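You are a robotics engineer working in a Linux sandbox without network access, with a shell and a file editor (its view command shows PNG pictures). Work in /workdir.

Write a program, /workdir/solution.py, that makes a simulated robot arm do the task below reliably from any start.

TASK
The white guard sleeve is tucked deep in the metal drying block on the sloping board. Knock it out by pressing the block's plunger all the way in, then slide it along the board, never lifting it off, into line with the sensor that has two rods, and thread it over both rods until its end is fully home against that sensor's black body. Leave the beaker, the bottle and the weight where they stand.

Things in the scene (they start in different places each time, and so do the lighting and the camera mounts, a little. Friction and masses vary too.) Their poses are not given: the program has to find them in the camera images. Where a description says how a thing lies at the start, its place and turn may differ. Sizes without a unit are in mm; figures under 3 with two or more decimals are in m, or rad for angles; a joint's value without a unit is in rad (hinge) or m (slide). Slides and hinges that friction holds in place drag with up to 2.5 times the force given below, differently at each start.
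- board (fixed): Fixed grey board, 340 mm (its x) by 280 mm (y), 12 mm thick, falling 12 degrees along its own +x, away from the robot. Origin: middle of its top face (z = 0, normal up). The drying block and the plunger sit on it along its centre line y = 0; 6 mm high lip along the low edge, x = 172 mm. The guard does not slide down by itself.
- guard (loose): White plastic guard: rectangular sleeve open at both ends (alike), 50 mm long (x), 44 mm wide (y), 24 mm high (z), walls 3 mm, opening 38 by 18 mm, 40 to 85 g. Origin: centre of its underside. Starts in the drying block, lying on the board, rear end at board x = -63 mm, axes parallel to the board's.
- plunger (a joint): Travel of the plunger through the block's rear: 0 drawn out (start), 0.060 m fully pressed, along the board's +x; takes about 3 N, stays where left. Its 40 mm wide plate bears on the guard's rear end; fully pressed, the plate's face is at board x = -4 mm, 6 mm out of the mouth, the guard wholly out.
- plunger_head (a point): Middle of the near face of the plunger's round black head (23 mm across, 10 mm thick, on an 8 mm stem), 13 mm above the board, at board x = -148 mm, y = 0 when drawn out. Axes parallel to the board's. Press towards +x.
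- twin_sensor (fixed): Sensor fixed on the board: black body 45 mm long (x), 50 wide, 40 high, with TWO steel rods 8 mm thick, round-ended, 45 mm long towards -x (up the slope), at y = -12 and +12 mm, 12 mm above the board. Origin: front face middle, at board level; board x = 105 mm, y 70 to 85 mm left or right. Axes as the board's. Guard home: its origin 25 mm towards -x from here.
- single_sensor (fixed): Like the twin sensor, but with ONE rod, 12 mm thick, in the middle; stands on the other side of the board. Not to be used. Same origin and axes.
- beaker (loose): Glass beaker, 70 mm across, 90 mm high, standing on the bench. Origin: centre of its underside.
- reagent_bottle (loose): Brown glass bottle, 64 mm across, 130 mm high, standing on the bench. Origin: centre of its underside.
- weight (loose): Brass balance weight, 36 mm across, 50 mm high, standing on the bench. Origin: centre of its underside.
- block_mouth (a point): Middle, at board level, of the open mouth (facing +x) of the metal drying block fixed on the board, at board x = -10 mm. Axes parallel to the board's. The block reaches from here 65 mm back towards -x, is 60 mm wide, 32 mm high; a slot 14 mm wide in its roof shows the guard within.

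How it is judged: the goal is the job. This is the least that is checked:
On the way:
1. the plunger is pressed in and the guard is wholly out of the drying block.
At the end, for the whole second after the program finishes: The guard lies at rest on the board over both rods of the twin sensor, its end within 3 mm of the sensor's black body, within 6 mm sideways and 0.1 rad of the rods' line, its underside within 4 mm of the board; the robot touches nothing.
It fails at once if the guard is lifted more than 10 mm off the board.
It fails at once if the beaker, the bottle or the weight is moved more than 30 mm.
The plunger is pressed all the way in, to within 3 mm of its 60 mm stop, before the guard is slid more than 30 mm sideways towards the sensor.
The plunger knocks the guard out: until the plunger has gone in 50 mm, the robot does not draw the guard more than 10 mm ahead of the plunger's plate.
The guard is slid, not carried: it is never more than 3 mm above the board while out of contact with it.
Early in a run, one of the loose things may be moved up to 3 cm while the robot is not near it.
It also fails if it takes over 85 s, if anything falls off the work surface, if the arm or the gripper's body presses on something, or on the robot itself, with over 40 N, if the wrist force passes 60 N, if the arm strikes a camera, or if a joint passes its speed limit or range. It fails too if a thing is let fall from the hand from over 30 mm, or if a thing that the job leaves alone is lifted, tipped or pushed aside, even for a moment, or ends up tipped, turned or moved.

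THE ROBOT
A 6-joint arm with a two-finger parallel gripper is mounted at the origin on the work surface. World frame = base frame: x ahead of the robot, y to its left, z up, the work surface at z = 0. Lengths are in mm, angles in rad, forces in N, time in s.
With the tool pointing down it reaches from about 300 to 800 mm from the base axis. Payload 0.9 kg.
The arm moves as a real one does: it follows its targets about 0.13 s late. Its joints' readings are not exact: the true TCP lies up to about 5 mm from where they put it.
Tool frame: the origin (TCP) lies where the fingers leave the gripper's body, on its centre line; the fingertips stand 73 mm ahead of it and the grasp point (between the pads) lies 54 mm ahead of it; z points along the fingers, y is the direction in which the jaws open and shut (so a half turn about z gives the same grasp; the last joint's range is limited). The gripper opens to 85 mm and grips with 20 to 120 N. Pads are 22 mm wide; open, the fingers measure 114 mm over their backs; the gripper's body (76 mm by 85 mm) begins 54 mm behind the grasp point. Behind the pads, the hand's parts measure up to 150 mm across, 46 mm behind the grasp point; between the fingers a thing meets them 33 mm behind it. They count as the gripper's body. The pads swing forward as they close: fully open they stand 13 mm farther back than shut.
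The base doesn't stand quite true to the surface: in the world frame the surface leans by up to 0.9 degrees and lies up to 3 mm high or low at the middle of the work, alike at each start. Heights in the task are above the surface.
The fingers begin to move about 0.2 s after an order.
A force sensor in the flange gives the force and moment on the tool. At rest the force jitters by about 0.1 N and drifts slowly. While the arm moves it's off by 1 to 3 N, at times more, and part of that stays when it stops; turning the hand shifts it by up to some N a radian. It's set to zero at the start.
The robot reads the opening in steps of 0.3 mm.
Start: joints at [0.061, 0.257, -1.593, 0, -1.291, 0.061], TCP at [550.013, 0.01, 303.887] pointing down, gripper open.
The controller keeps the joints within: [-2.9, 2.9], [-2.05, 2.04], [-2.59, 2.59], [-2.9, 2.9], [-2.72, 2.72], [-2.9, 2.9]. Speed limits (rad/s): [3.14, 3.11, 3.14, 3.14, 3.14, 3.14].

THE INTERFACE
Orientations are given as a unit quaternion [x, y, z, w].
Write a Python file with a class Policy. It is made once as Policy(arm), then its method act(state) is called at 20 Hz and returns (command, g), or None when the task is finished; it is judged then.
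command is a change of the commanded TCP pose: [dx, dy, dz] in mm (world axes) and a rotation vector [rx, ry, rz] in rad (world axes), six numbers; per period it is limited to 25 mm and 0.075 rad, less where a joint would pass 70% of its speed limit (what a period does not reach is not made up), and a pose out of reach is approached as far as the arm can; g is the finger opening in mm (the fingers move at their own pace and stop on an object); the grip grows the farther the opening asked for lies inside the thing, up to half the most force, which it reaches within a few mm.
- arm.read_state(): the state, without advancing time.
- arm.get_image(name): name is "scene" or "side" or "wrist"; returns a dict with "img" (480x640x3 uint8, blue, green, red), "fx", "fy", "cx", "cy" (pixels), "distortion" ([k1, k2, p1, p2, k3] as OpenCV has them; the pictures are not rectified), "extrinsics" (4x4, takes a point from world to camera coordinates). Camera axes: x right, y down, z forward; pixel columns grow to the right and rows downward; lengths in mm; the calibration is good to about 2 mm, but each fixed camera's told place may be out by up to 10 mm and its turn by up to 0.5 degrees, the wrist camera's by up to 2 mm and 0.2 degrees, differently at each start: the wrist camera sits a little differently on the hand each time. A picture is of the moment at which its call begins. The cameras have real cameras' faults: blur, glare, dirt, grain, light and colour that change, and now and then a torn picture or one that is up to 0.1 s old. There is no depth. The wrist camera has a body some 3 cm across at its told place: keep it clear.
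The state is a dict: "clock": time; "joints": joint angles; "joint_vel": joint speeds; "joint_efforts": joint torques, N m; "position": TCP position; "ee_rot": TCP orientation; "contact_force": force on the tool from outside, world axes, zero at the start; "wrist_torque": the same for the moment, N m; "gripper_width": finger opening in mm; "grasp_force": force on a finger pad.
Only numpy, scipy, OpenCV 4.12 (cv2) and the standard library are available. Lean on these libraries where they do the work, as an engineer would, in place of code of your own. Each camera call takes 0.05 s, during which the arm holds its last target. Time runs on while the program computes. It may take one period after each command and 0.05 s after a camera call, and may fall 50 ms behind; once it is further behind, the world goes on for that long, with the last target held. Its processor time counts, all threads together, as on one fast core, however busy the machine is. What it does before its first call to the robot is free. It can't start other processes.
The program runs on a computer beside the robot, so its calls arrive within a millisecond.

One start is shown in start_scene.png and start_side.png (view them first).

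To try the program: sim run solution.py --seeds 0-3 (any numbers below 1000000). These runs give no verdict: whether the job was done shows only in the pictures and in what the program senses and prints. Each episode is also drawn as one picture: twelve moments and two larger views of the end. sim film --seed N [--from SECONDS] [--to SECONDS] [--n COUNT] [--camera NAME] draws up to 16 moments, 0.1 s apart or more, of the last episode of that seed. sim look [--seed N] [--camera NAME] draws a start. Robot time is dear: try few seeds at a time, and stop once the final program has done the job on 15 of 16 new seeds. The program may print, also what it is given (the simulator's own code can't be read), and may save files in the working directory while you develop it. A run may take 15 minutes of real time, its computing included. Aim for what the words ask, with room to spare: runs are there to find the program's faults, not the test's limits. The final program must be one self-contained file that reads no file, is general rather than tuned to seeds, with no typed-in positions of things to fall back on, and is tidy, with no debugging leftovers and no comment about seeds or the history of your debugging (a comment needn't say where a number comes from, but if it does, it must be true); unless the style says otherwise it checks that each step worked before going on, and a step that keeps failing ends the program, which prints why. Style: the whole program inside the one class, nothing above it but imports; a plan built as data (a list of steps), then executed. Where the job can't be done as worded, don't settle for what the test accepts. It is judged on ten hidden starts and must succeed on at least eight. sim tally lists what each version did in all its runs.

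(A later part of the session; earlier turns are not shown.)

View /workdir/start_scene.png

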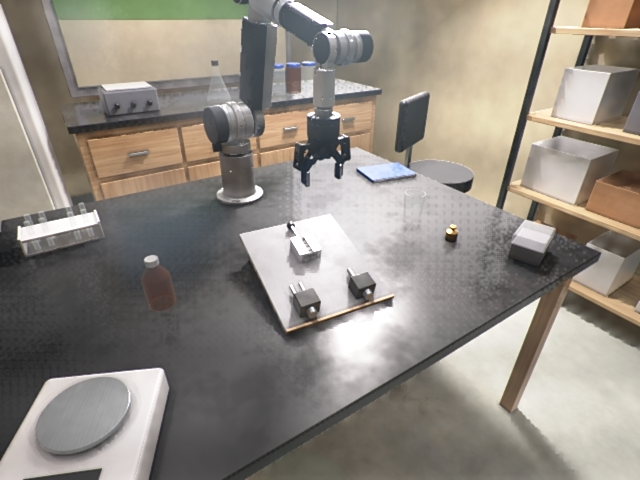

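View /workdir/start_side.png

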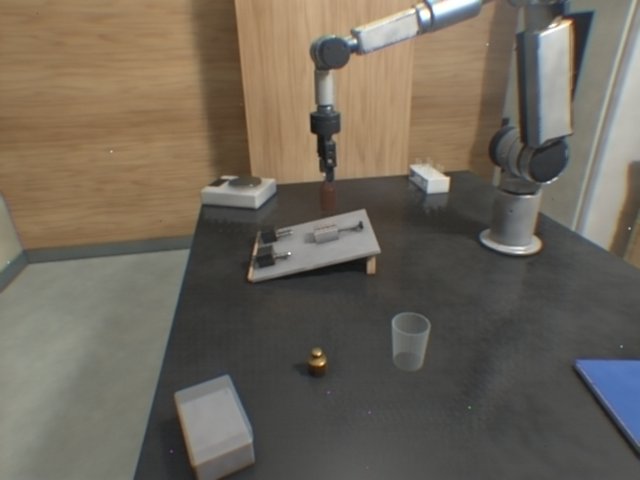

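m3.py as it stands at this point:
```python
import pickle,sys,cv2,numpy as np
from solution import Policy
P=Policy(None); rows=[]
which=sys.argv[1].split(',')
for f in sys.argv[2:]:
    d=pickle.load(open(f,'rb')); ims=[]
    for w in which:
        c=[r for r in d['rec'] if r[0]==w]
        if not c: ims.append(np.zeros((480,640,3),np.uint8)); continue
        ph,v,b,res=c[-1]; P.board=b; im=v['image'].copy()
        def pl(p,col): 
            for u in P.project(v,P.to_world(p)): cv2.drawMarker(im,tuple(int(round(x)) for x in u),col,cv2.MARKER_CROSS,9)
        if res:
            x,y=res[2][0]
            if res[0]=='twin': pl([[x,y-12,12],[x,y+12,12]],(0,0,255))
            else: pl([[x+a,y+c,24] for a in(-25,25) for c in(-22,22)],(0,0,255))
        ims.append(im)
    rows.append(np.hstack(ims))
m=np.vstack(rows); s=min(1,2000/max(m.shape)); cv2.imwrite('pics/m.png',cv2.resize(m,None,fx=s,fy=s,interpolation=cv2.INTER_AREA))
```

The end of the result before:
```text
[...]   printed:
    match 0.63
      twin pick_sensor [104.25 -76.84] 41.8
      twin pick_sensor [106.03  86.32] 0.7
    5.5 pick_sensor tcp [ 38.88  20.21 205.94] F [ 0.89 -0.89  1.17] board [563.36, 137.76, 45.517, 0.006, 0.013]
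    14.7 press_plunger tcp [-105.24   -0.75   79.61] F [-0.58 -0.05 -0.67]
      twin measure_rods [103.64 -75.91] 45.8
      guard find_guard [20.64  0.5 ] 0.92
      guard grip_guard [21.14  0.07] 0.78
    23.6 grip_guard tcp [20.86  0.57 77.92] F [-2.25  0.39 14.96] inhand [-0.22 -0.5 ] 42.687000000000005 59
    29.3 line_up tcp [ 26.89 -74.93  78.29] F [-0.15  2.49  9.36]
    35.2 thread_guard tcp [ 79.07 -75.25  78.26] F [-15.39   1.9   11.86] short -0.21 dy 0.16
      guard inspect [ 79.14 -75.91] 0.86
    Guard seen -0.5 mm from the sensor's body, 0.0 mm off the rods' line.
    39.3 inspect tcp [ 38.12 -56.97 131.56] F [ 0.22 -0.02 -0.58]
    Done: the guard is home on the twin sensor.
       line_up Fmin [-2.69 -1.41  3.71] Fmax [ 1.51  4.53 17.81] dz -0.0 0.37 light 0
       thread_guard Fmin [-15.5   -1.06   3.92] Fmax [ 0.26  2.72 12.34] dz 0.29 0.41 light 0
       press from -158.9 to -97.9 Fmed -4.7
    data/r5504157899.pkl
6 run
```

```bash
cd /workdir; python3 m3.py measure_rods,find_guard data/r5456183705.pkl data/r5456450231.pkl; sim film --seed 103 --from 9 --to 15 --n 12 --camera side
```

View /workdir/pics/m.png

```text
picture: /workdir/pics/part_0_103.png
```

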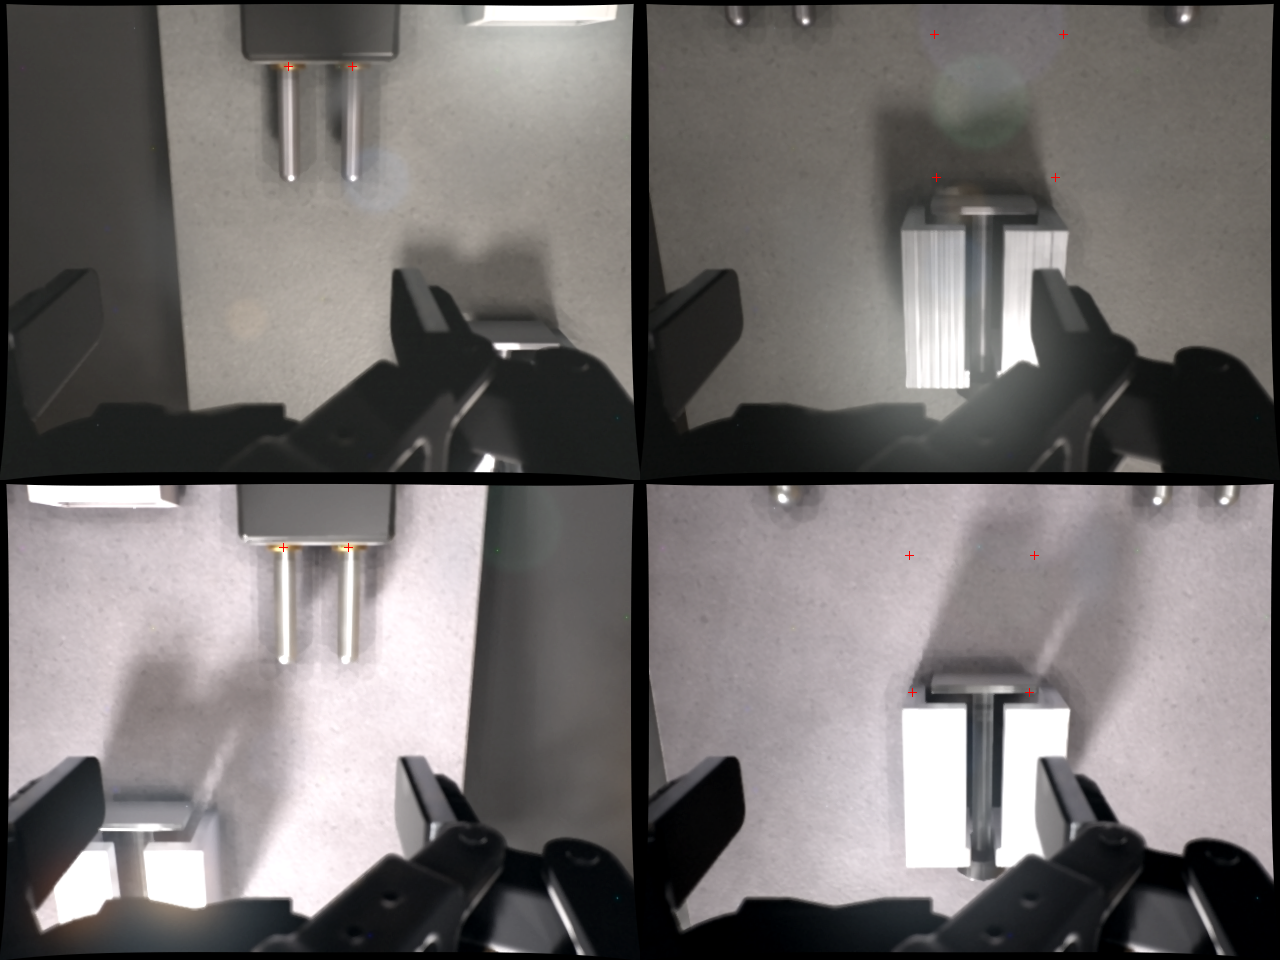

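```bash
cd /workdir; sim film --seed 103 --from 9.2 --to 13.7 --n 16 --camera wrist; python3 - <<'E'
import pickle,numpy as np
np.set_printoptions(precision=2,suppress=True,linewidth=150)
d=pickle.load(open('/workdir/data/r5456450231.pkl','rb'))
L=[l for l in d['log'] if l[0] in('press_plunger',) and l[2][2]<82]
for l in L[8:100:2]: print(round(l[1],2),l[2],l[4])
E
```

View /workdir/pics/part_0_103.png

```text
picture: /workdir/pics/part_1_103.png
9.2 [-167.86   -0.08   79.67] [ 0.13  0.27 -0.15]
9.3 [-167.86    0.02   78.87] [-0.08  0.48  0.51]
9.4 [-167.02   -0.21   77.63] [-0.64  1.15 -1.2 ]
9.5 [-163.98   -0.78   78.17] [-0.35  0.33 -1.09]
9.6 [-160.74   -0.85   78.79] [-1.54  0.93 -1.26]
9.7 [-157.76   -0.78   79.16] [-1.25  0.92  0.53]
9.8 [-155.25   -0.76   79.16] [-5.18 -0.18  0.06]
9.9 [-152.57   -0.72   79.19] [-3.94 -1.63 -1.67]
10.0 [-149.82   -0.6    79.26] [-3.37 -2.25 -1.46]
10.1 [-147.18   -0.42   79.37] [-3.83 -1.7  -1.53]
10.2 [-144.63   -0.27   79.46] [-4.72 -1.87 -1.53]
10.3 [-142.09   -0.18   79.51] [-3.46 -1.8  -1.69]
10.4 [-139.56   -0.13   79.55] [-3.79 -1.47 -2.15]
10.5 [-137.06   -0.1    79.56] [-3.49 -2.15 -2.49]
10.6 [-134.56   -0.08   79.57] [-4.13 -1.77 -1.96]
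10.7 [-132.05   -0.08   79.59] [-3.5  -1.57 -1.93]
10.8 [-129.56   -0.08   79.58] [-4.87 -1.39 -2.61]
10.9 [-127.05   -0.1    79.58] [-3.52 -2.36 -1.73]
11.0 [-124.56   -0.07   79.58] [-4.27 -1.78 -1.81]
11.1 [-122.05   -0.05   79.6 ] [-3.99 -2.12 -1.53]
11.2 [-119.55   -0.05   79.6 ] [-4.01 -1.46 -1.72]
11.3 [-117.05   -0.06   79.59] [-3.63 -2.06 -1.3 ]
11.4 [-114.55   -0.07   79.59] [-4.   -1.14 -1.42]
11.5 [-112.05   -0.08   79.58] [-3.86 -1.98 -1.61]
11.6 [-109.56   -0.09   79.59] [-4.07 -1.81 -2.37]
11.7 [-107.05   -0.05   79.59] [-4.07 -1.85 -1.8 ]
11.8 [-104.55   -0.05   79.61] [-4.18 -2.07 -0.81]
11.9 [-102.79   -0.05   79.58] [-3.94 -2.26 -0.54]
12.0 [-102.08   -0.05   79.59] [-3.75 -2.72 -1.29]
12.1 [-101.55   -0.05   79.6 ] [-3.68 -2.29 -1.56]
12.2 [-100.94   -0.05   79.6 ] [-3.94 -2.04 -1.23]
12.3 [-100.33   -0.05   79.59] [-4.08 -2.04 -1.59]
12.4 [-99.71  -0.06  79.61] [-3.84 -1.95 -1.29]
12.5 [-99.11  -0.06  79.59] [-3.84 -1.53 -1.2 ]
12.6 [-98.5   -0.06  79.6 ] [-3.8  -2.02 -1.64]
12.7 [-97.92  -0.06  79.59] [-4.79 -2.14 -1.62]
12.8 [-97.8   -0.06  79.57] [-7.17 -3.29 -0.25]
12.9 [-97.68  -0.07  79.57] [-9.42 -3.7   1.5 ]
13.0 [-97.57  -0.08  79.55] [-11.27  -3.97   2.66]
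13.1 [-97.46  -0.1   79.54] [-13.76  -4.38   4.38]
13.2 [-97.35  -0.11  79.53] [-15.97  -4.46   5.22]
13.3 [-97.24  -0.11  79.51] [-18.27  -5.37   6.66]
13.4 [-97.13  -0.13  79.51] [-20.38  -4.78   8.03]
13.5 [-97.03  -0.15  79.49] [-22.08  -4.65   9.6 ]
13.6 [-97.    -0.15  79.49] [-22.3   -4.73   9.6 ]
13.7 [-97.    -0.15  79.5 ] [-22.13  -4.69   9.67]
```

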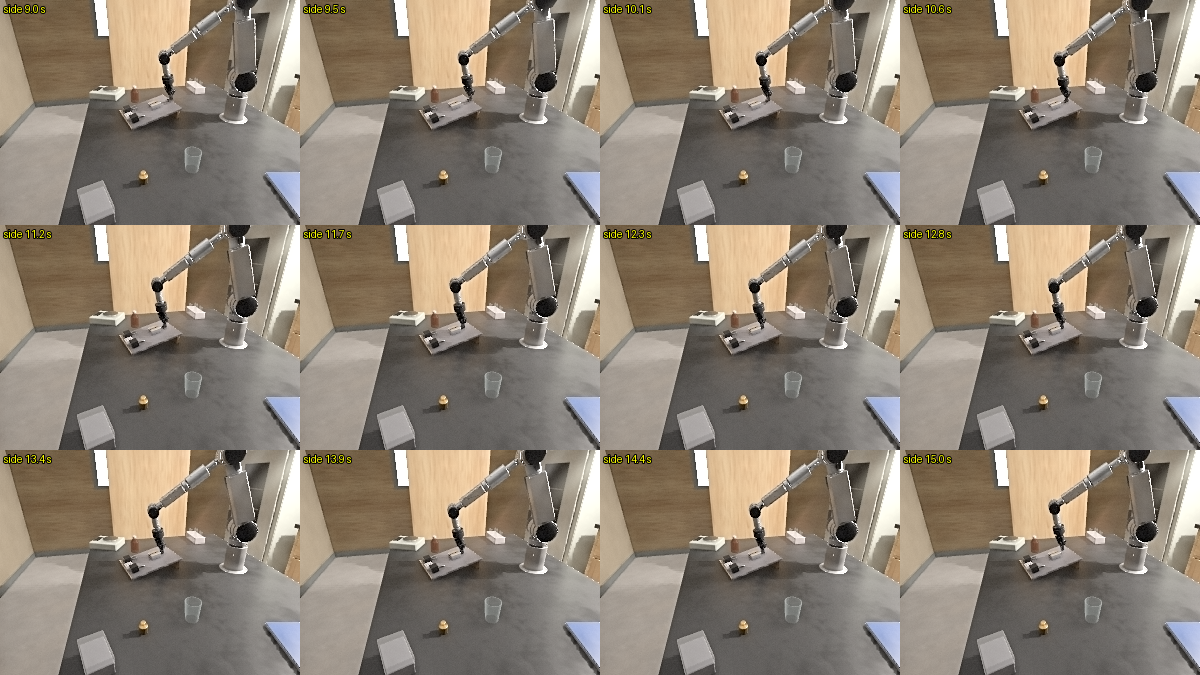

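View /workdir/pics/part_1_103.png

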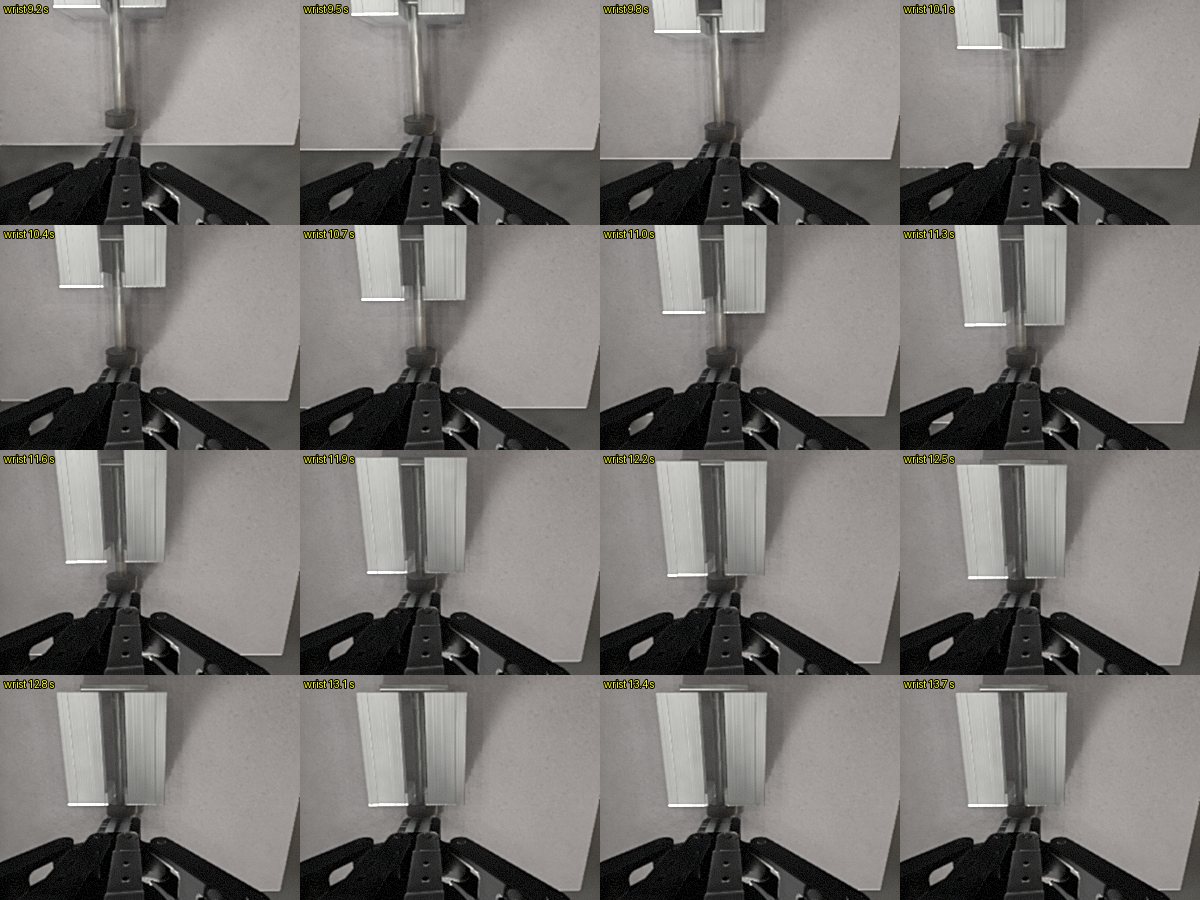

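```bash
cd /workdir; sim film --seed 103 --from 9.5 --to 11.0 --n 16 --camera scene;  python3 - <<'E'
import cv2,numpy as np,glob,os
f=max(glob.glob('pics/part*'),key=os.path.getmtime); im=cv2.imread(f); print(im.shape)
t=[cv2.resize(im[r*225+80:r*225+160,c*300+80:c*300+180],None,fx=4.5,fy=4.5,interpolation=cv2.INTER_CUBIC) for r in range(4) for c in range(4)]
cv2.imwrite('pics/m.png',np.vstack([np.hstack(t[i*4:i*4+4]) for i in range(4)]))
E
```

View /workdir/pics/m.png

```text
picture: /workdir/pics/part_2_103.png
(900, 1200, 3)
```

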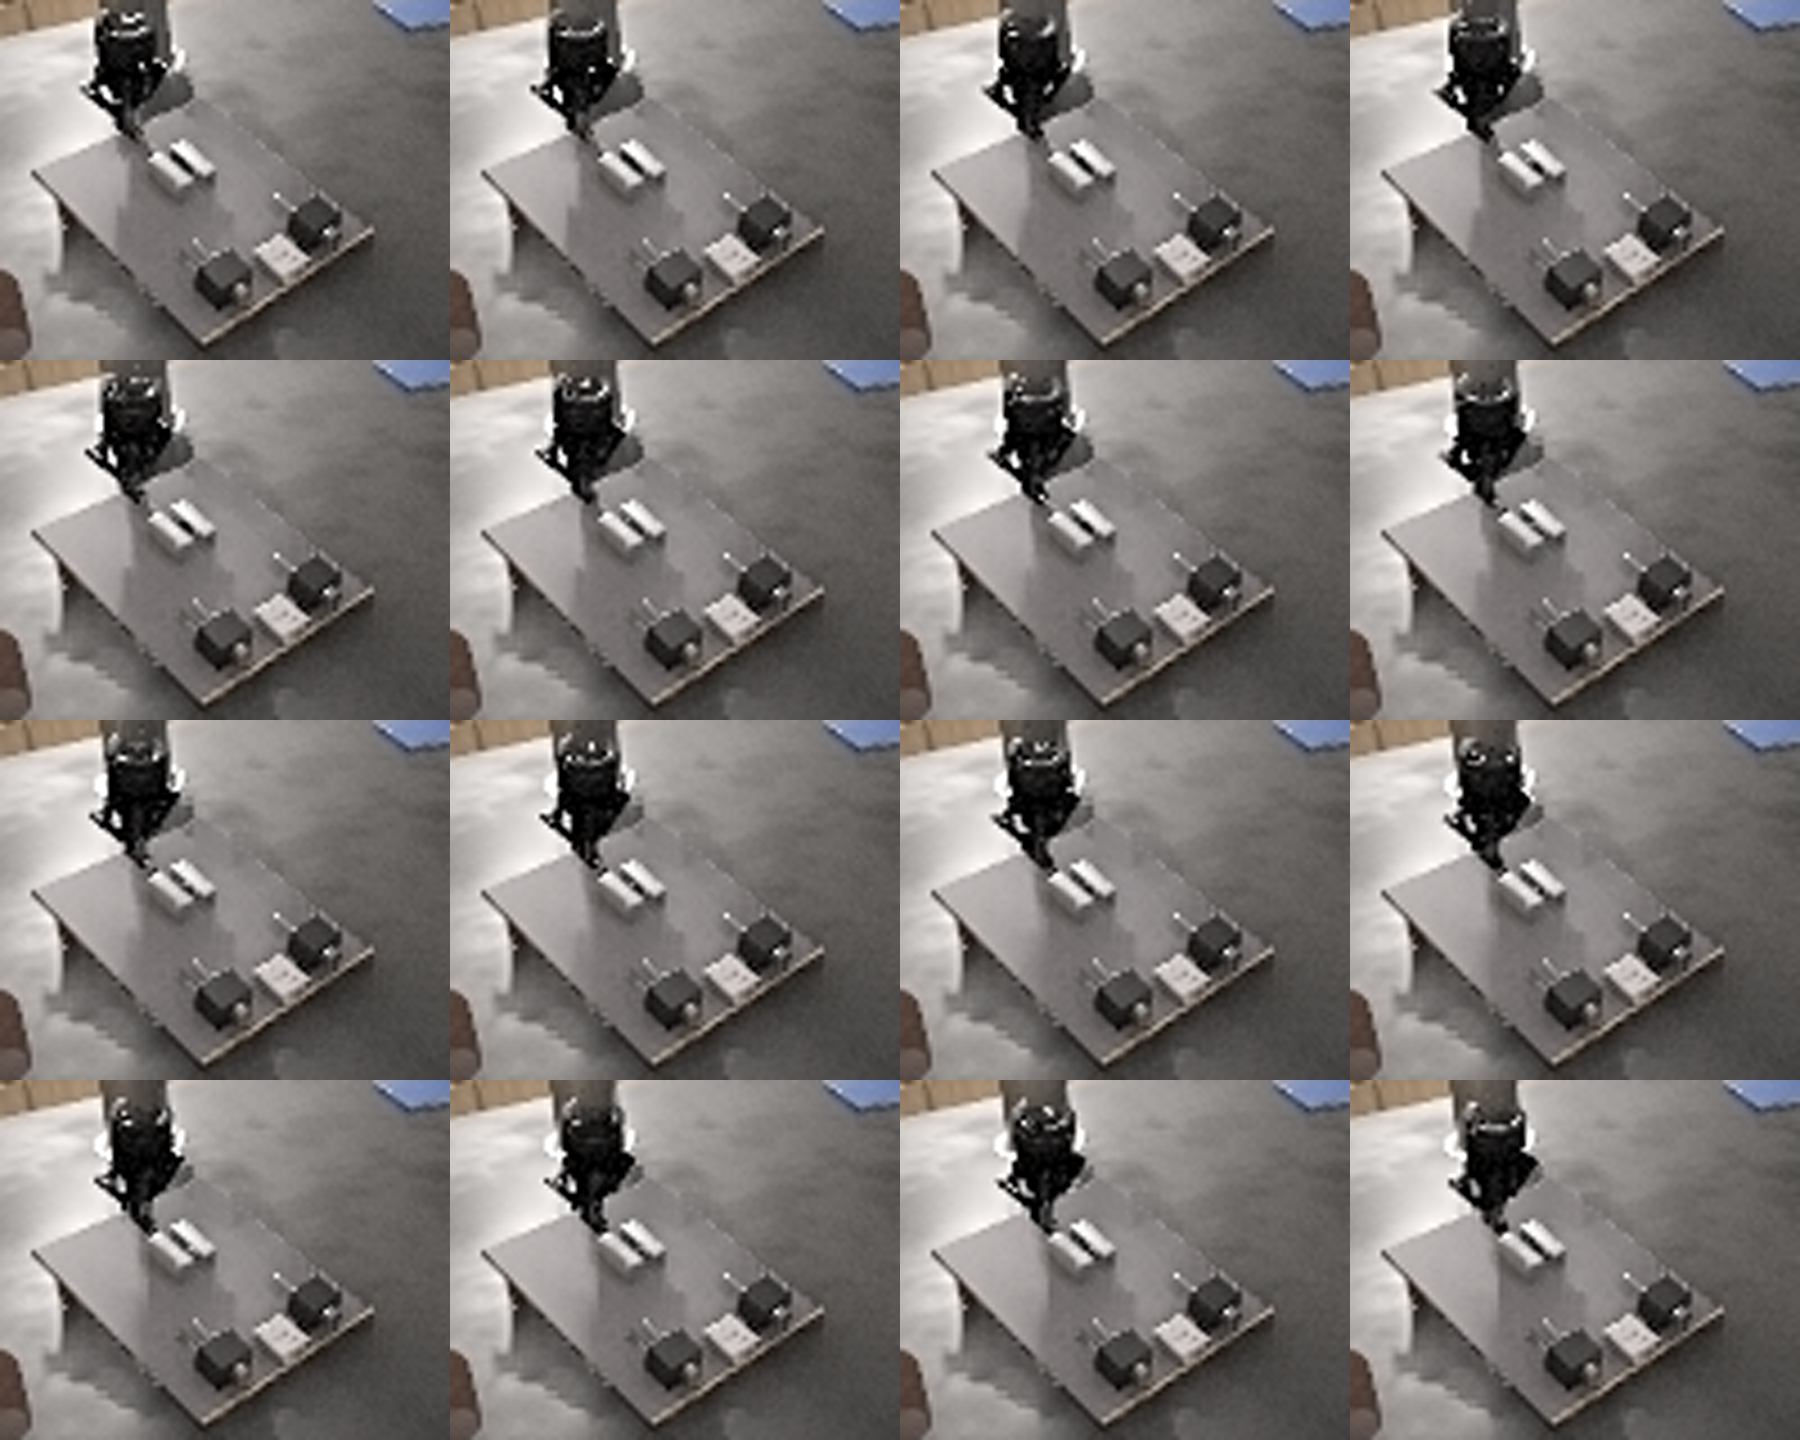

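```bash
cd /workdir; sim film --seed 103 --from 0 --to 4.5 --n 16 --camera scene;  python3 - <<'E'
import cv2,numpy as np,glob,os,pickle
f=max(glob.glob('pics/part*'),key=os.path.getmtime); im=cv2.imread(f); print(im.shape)
t=[cv2.resize(im[r*225+80:r*225+160,c*300+80:c*300+180],None,fx=4,fy=4,interpolation=cv2.INTER_CUBIC) for r in range(4) for c in range(4)]
cv2.imwrite('pics/m.png',np.vstack([np.hstack(t[i*4:i*4+4]) for i in range(4)]))
rows=[]
for f in ('data/r5456183705.pkl','data/r5456450231.pkl'):
    r=pickle.load(open(f,'rb'))['rec']; rows.append(np.hstack([r[i][1]['image'] for i in (2,3,4)]))
cv2.imwrite('pics/m2.png',np.vstack(rows))
E
```

View /workdir/pics/m.png

View /workdir/pics/m2.png

```text
picture: /workdir/pics/part_3_103.png
(900, 1200, 3)
```

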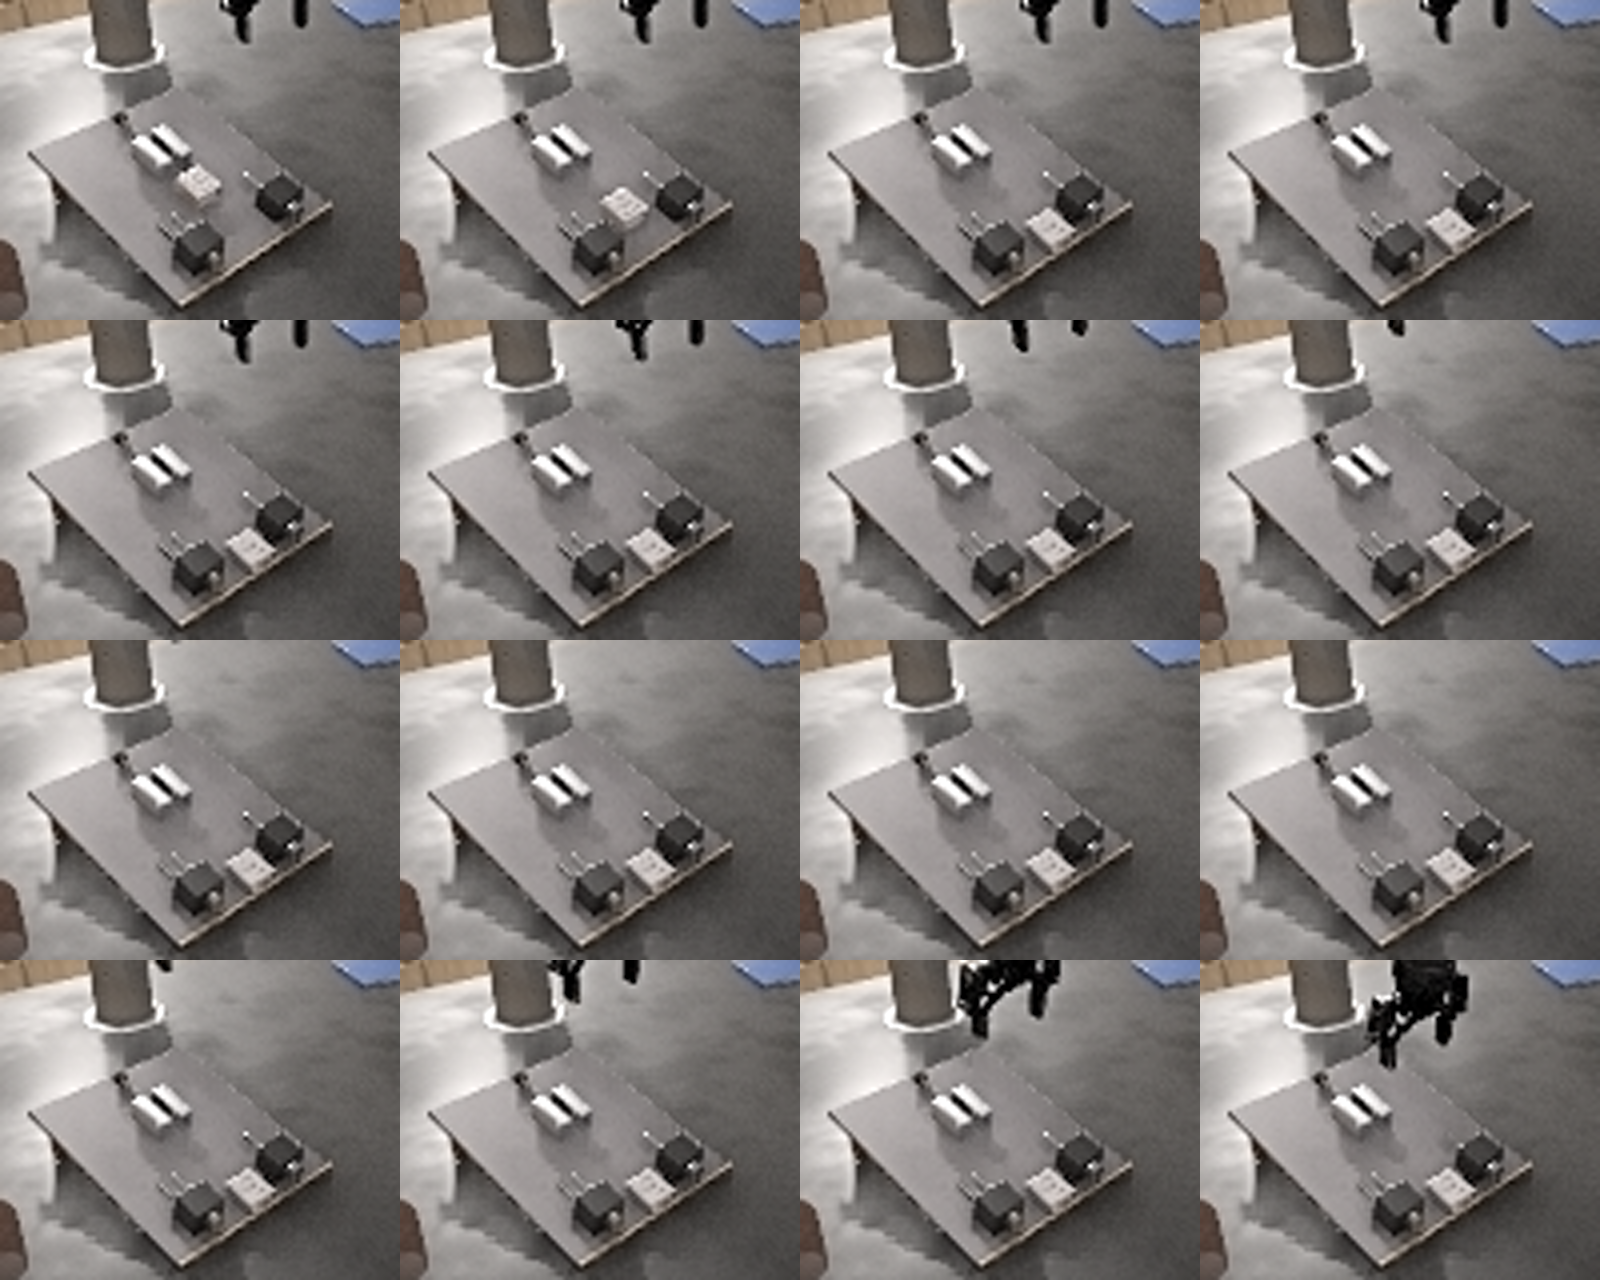

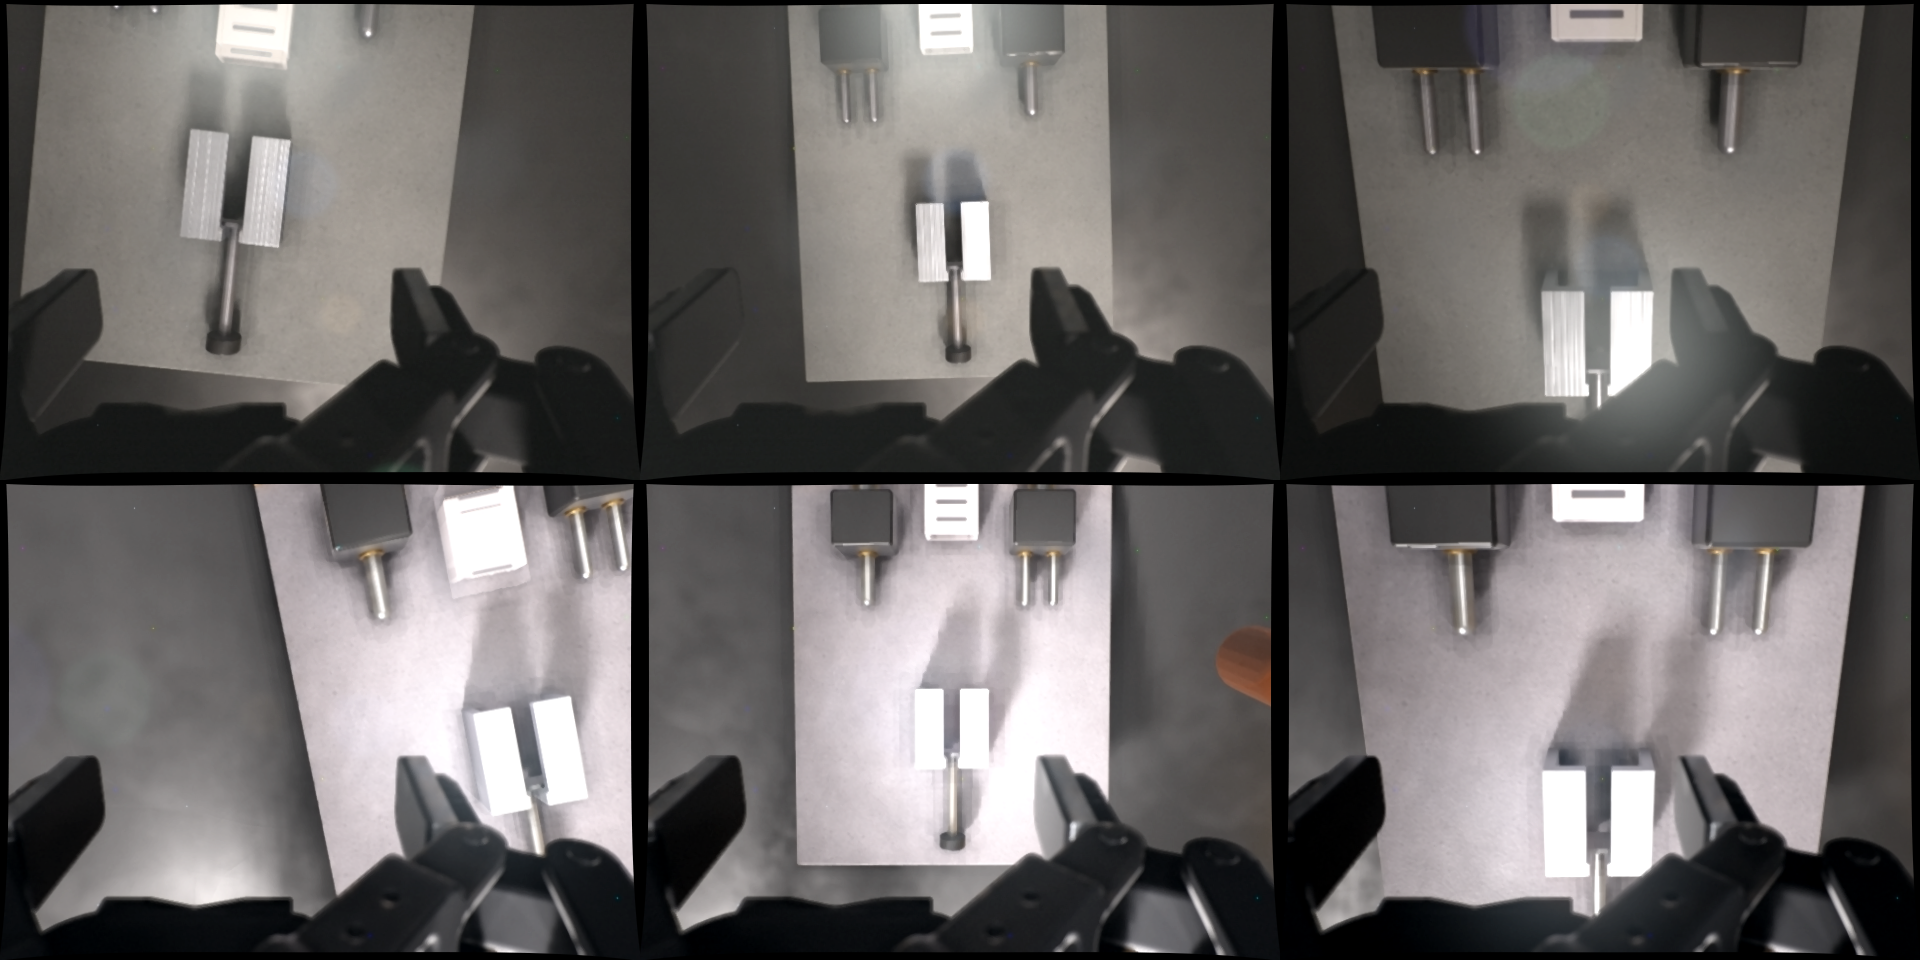

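```bash
cd /workdir; python3 - <<'E'
import pickle,numpy as np,glob
from scipy.spatial.transform import Rotation as R
A=[];b=[]
for f in glob.glob('data/e0*'):
  for ph,st,c in pickle.load(open(f,'rb'))['log'][::5]:
    q=st['joints'];p=st['position'];z=R.from_quat(st['ee_rot']).as_matrix()[:,2]; u=np.array([np.cos(q[0]),np.sin(q[0]),0])
    a1=q[1];a2=q[1]-q[2]
    A+=[[np.sin(a1),np.sin(a2),z@u,0,np.cos(a2)],[np.cos(a1),np.cos(a2),z[2],1,-np.sin(a2)]]; b+=[p@u,p[2]]
x,res,_,_=np.linalg.lstsq(np.array(A),np.array(b),rcond=None); print(x,np.sqrt(res/len(b)))
for bx,by,yaw in((560,0,0),(605,0,0),(605,150,.25),(620,160,.3)):
  Rb=R.from_euler('ZY',[yaw,np.radians(12.7)]).as_matrix()
  for p in([145,0,77],[145,0,130],[110,0,130],[40,100,205],[52,20,240],[80,85,130]):
    w=Rb@(np.array(p)+[0,0,x[2]])+[bx,by,47-x[3]]; print(bx,by,p,round(np.linalg.norm(w)),round(x[0]+np.hypot(x[1],x[4])))
E
```

```text
[409.68048517 463.03173478 236.13704448 271.75020027   0.82627808] [1.54460549]
560 0 [145, 0, 77] 772 873
560 0 [145, 0, 130] 788 873
560 0 [110, 0, 130] 756 873
560 0 [40, 100, 205] 730 873
560 0 [52, 20, 240] 751 873
560 0 [80, 85, 130] 733 873
605 0 [145, 0, 77] 817 873
605 0 [145, 0, 130] 833 873
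605 0 [110, 0, 130] 800 873
605 0 [40, 100, 205] 773 873
605 0 [52, 20, 240] 794 873
605 0 [80, 85, 130] 777 873
605 150 [145, 0, 77] 835 873
605 150 [145, 0, 130] 851 873
605 150 [110, 0, 130] 818 873
605 150 [40, 100, 205] 790 873
605 150 [52, 20, 240] 812 873
605 150 [80, 85, 130] 794 873
620 160 [145, 0, 77] 852 873
620 160 [145, 0, 130] 868 873
620 160 [110, 0, 130] 835 873
620 160 [40, 100, 205] 803 873
620 160 [52, 20, 240] 827 873
620 160 [80, 85, 130] 808 873
```

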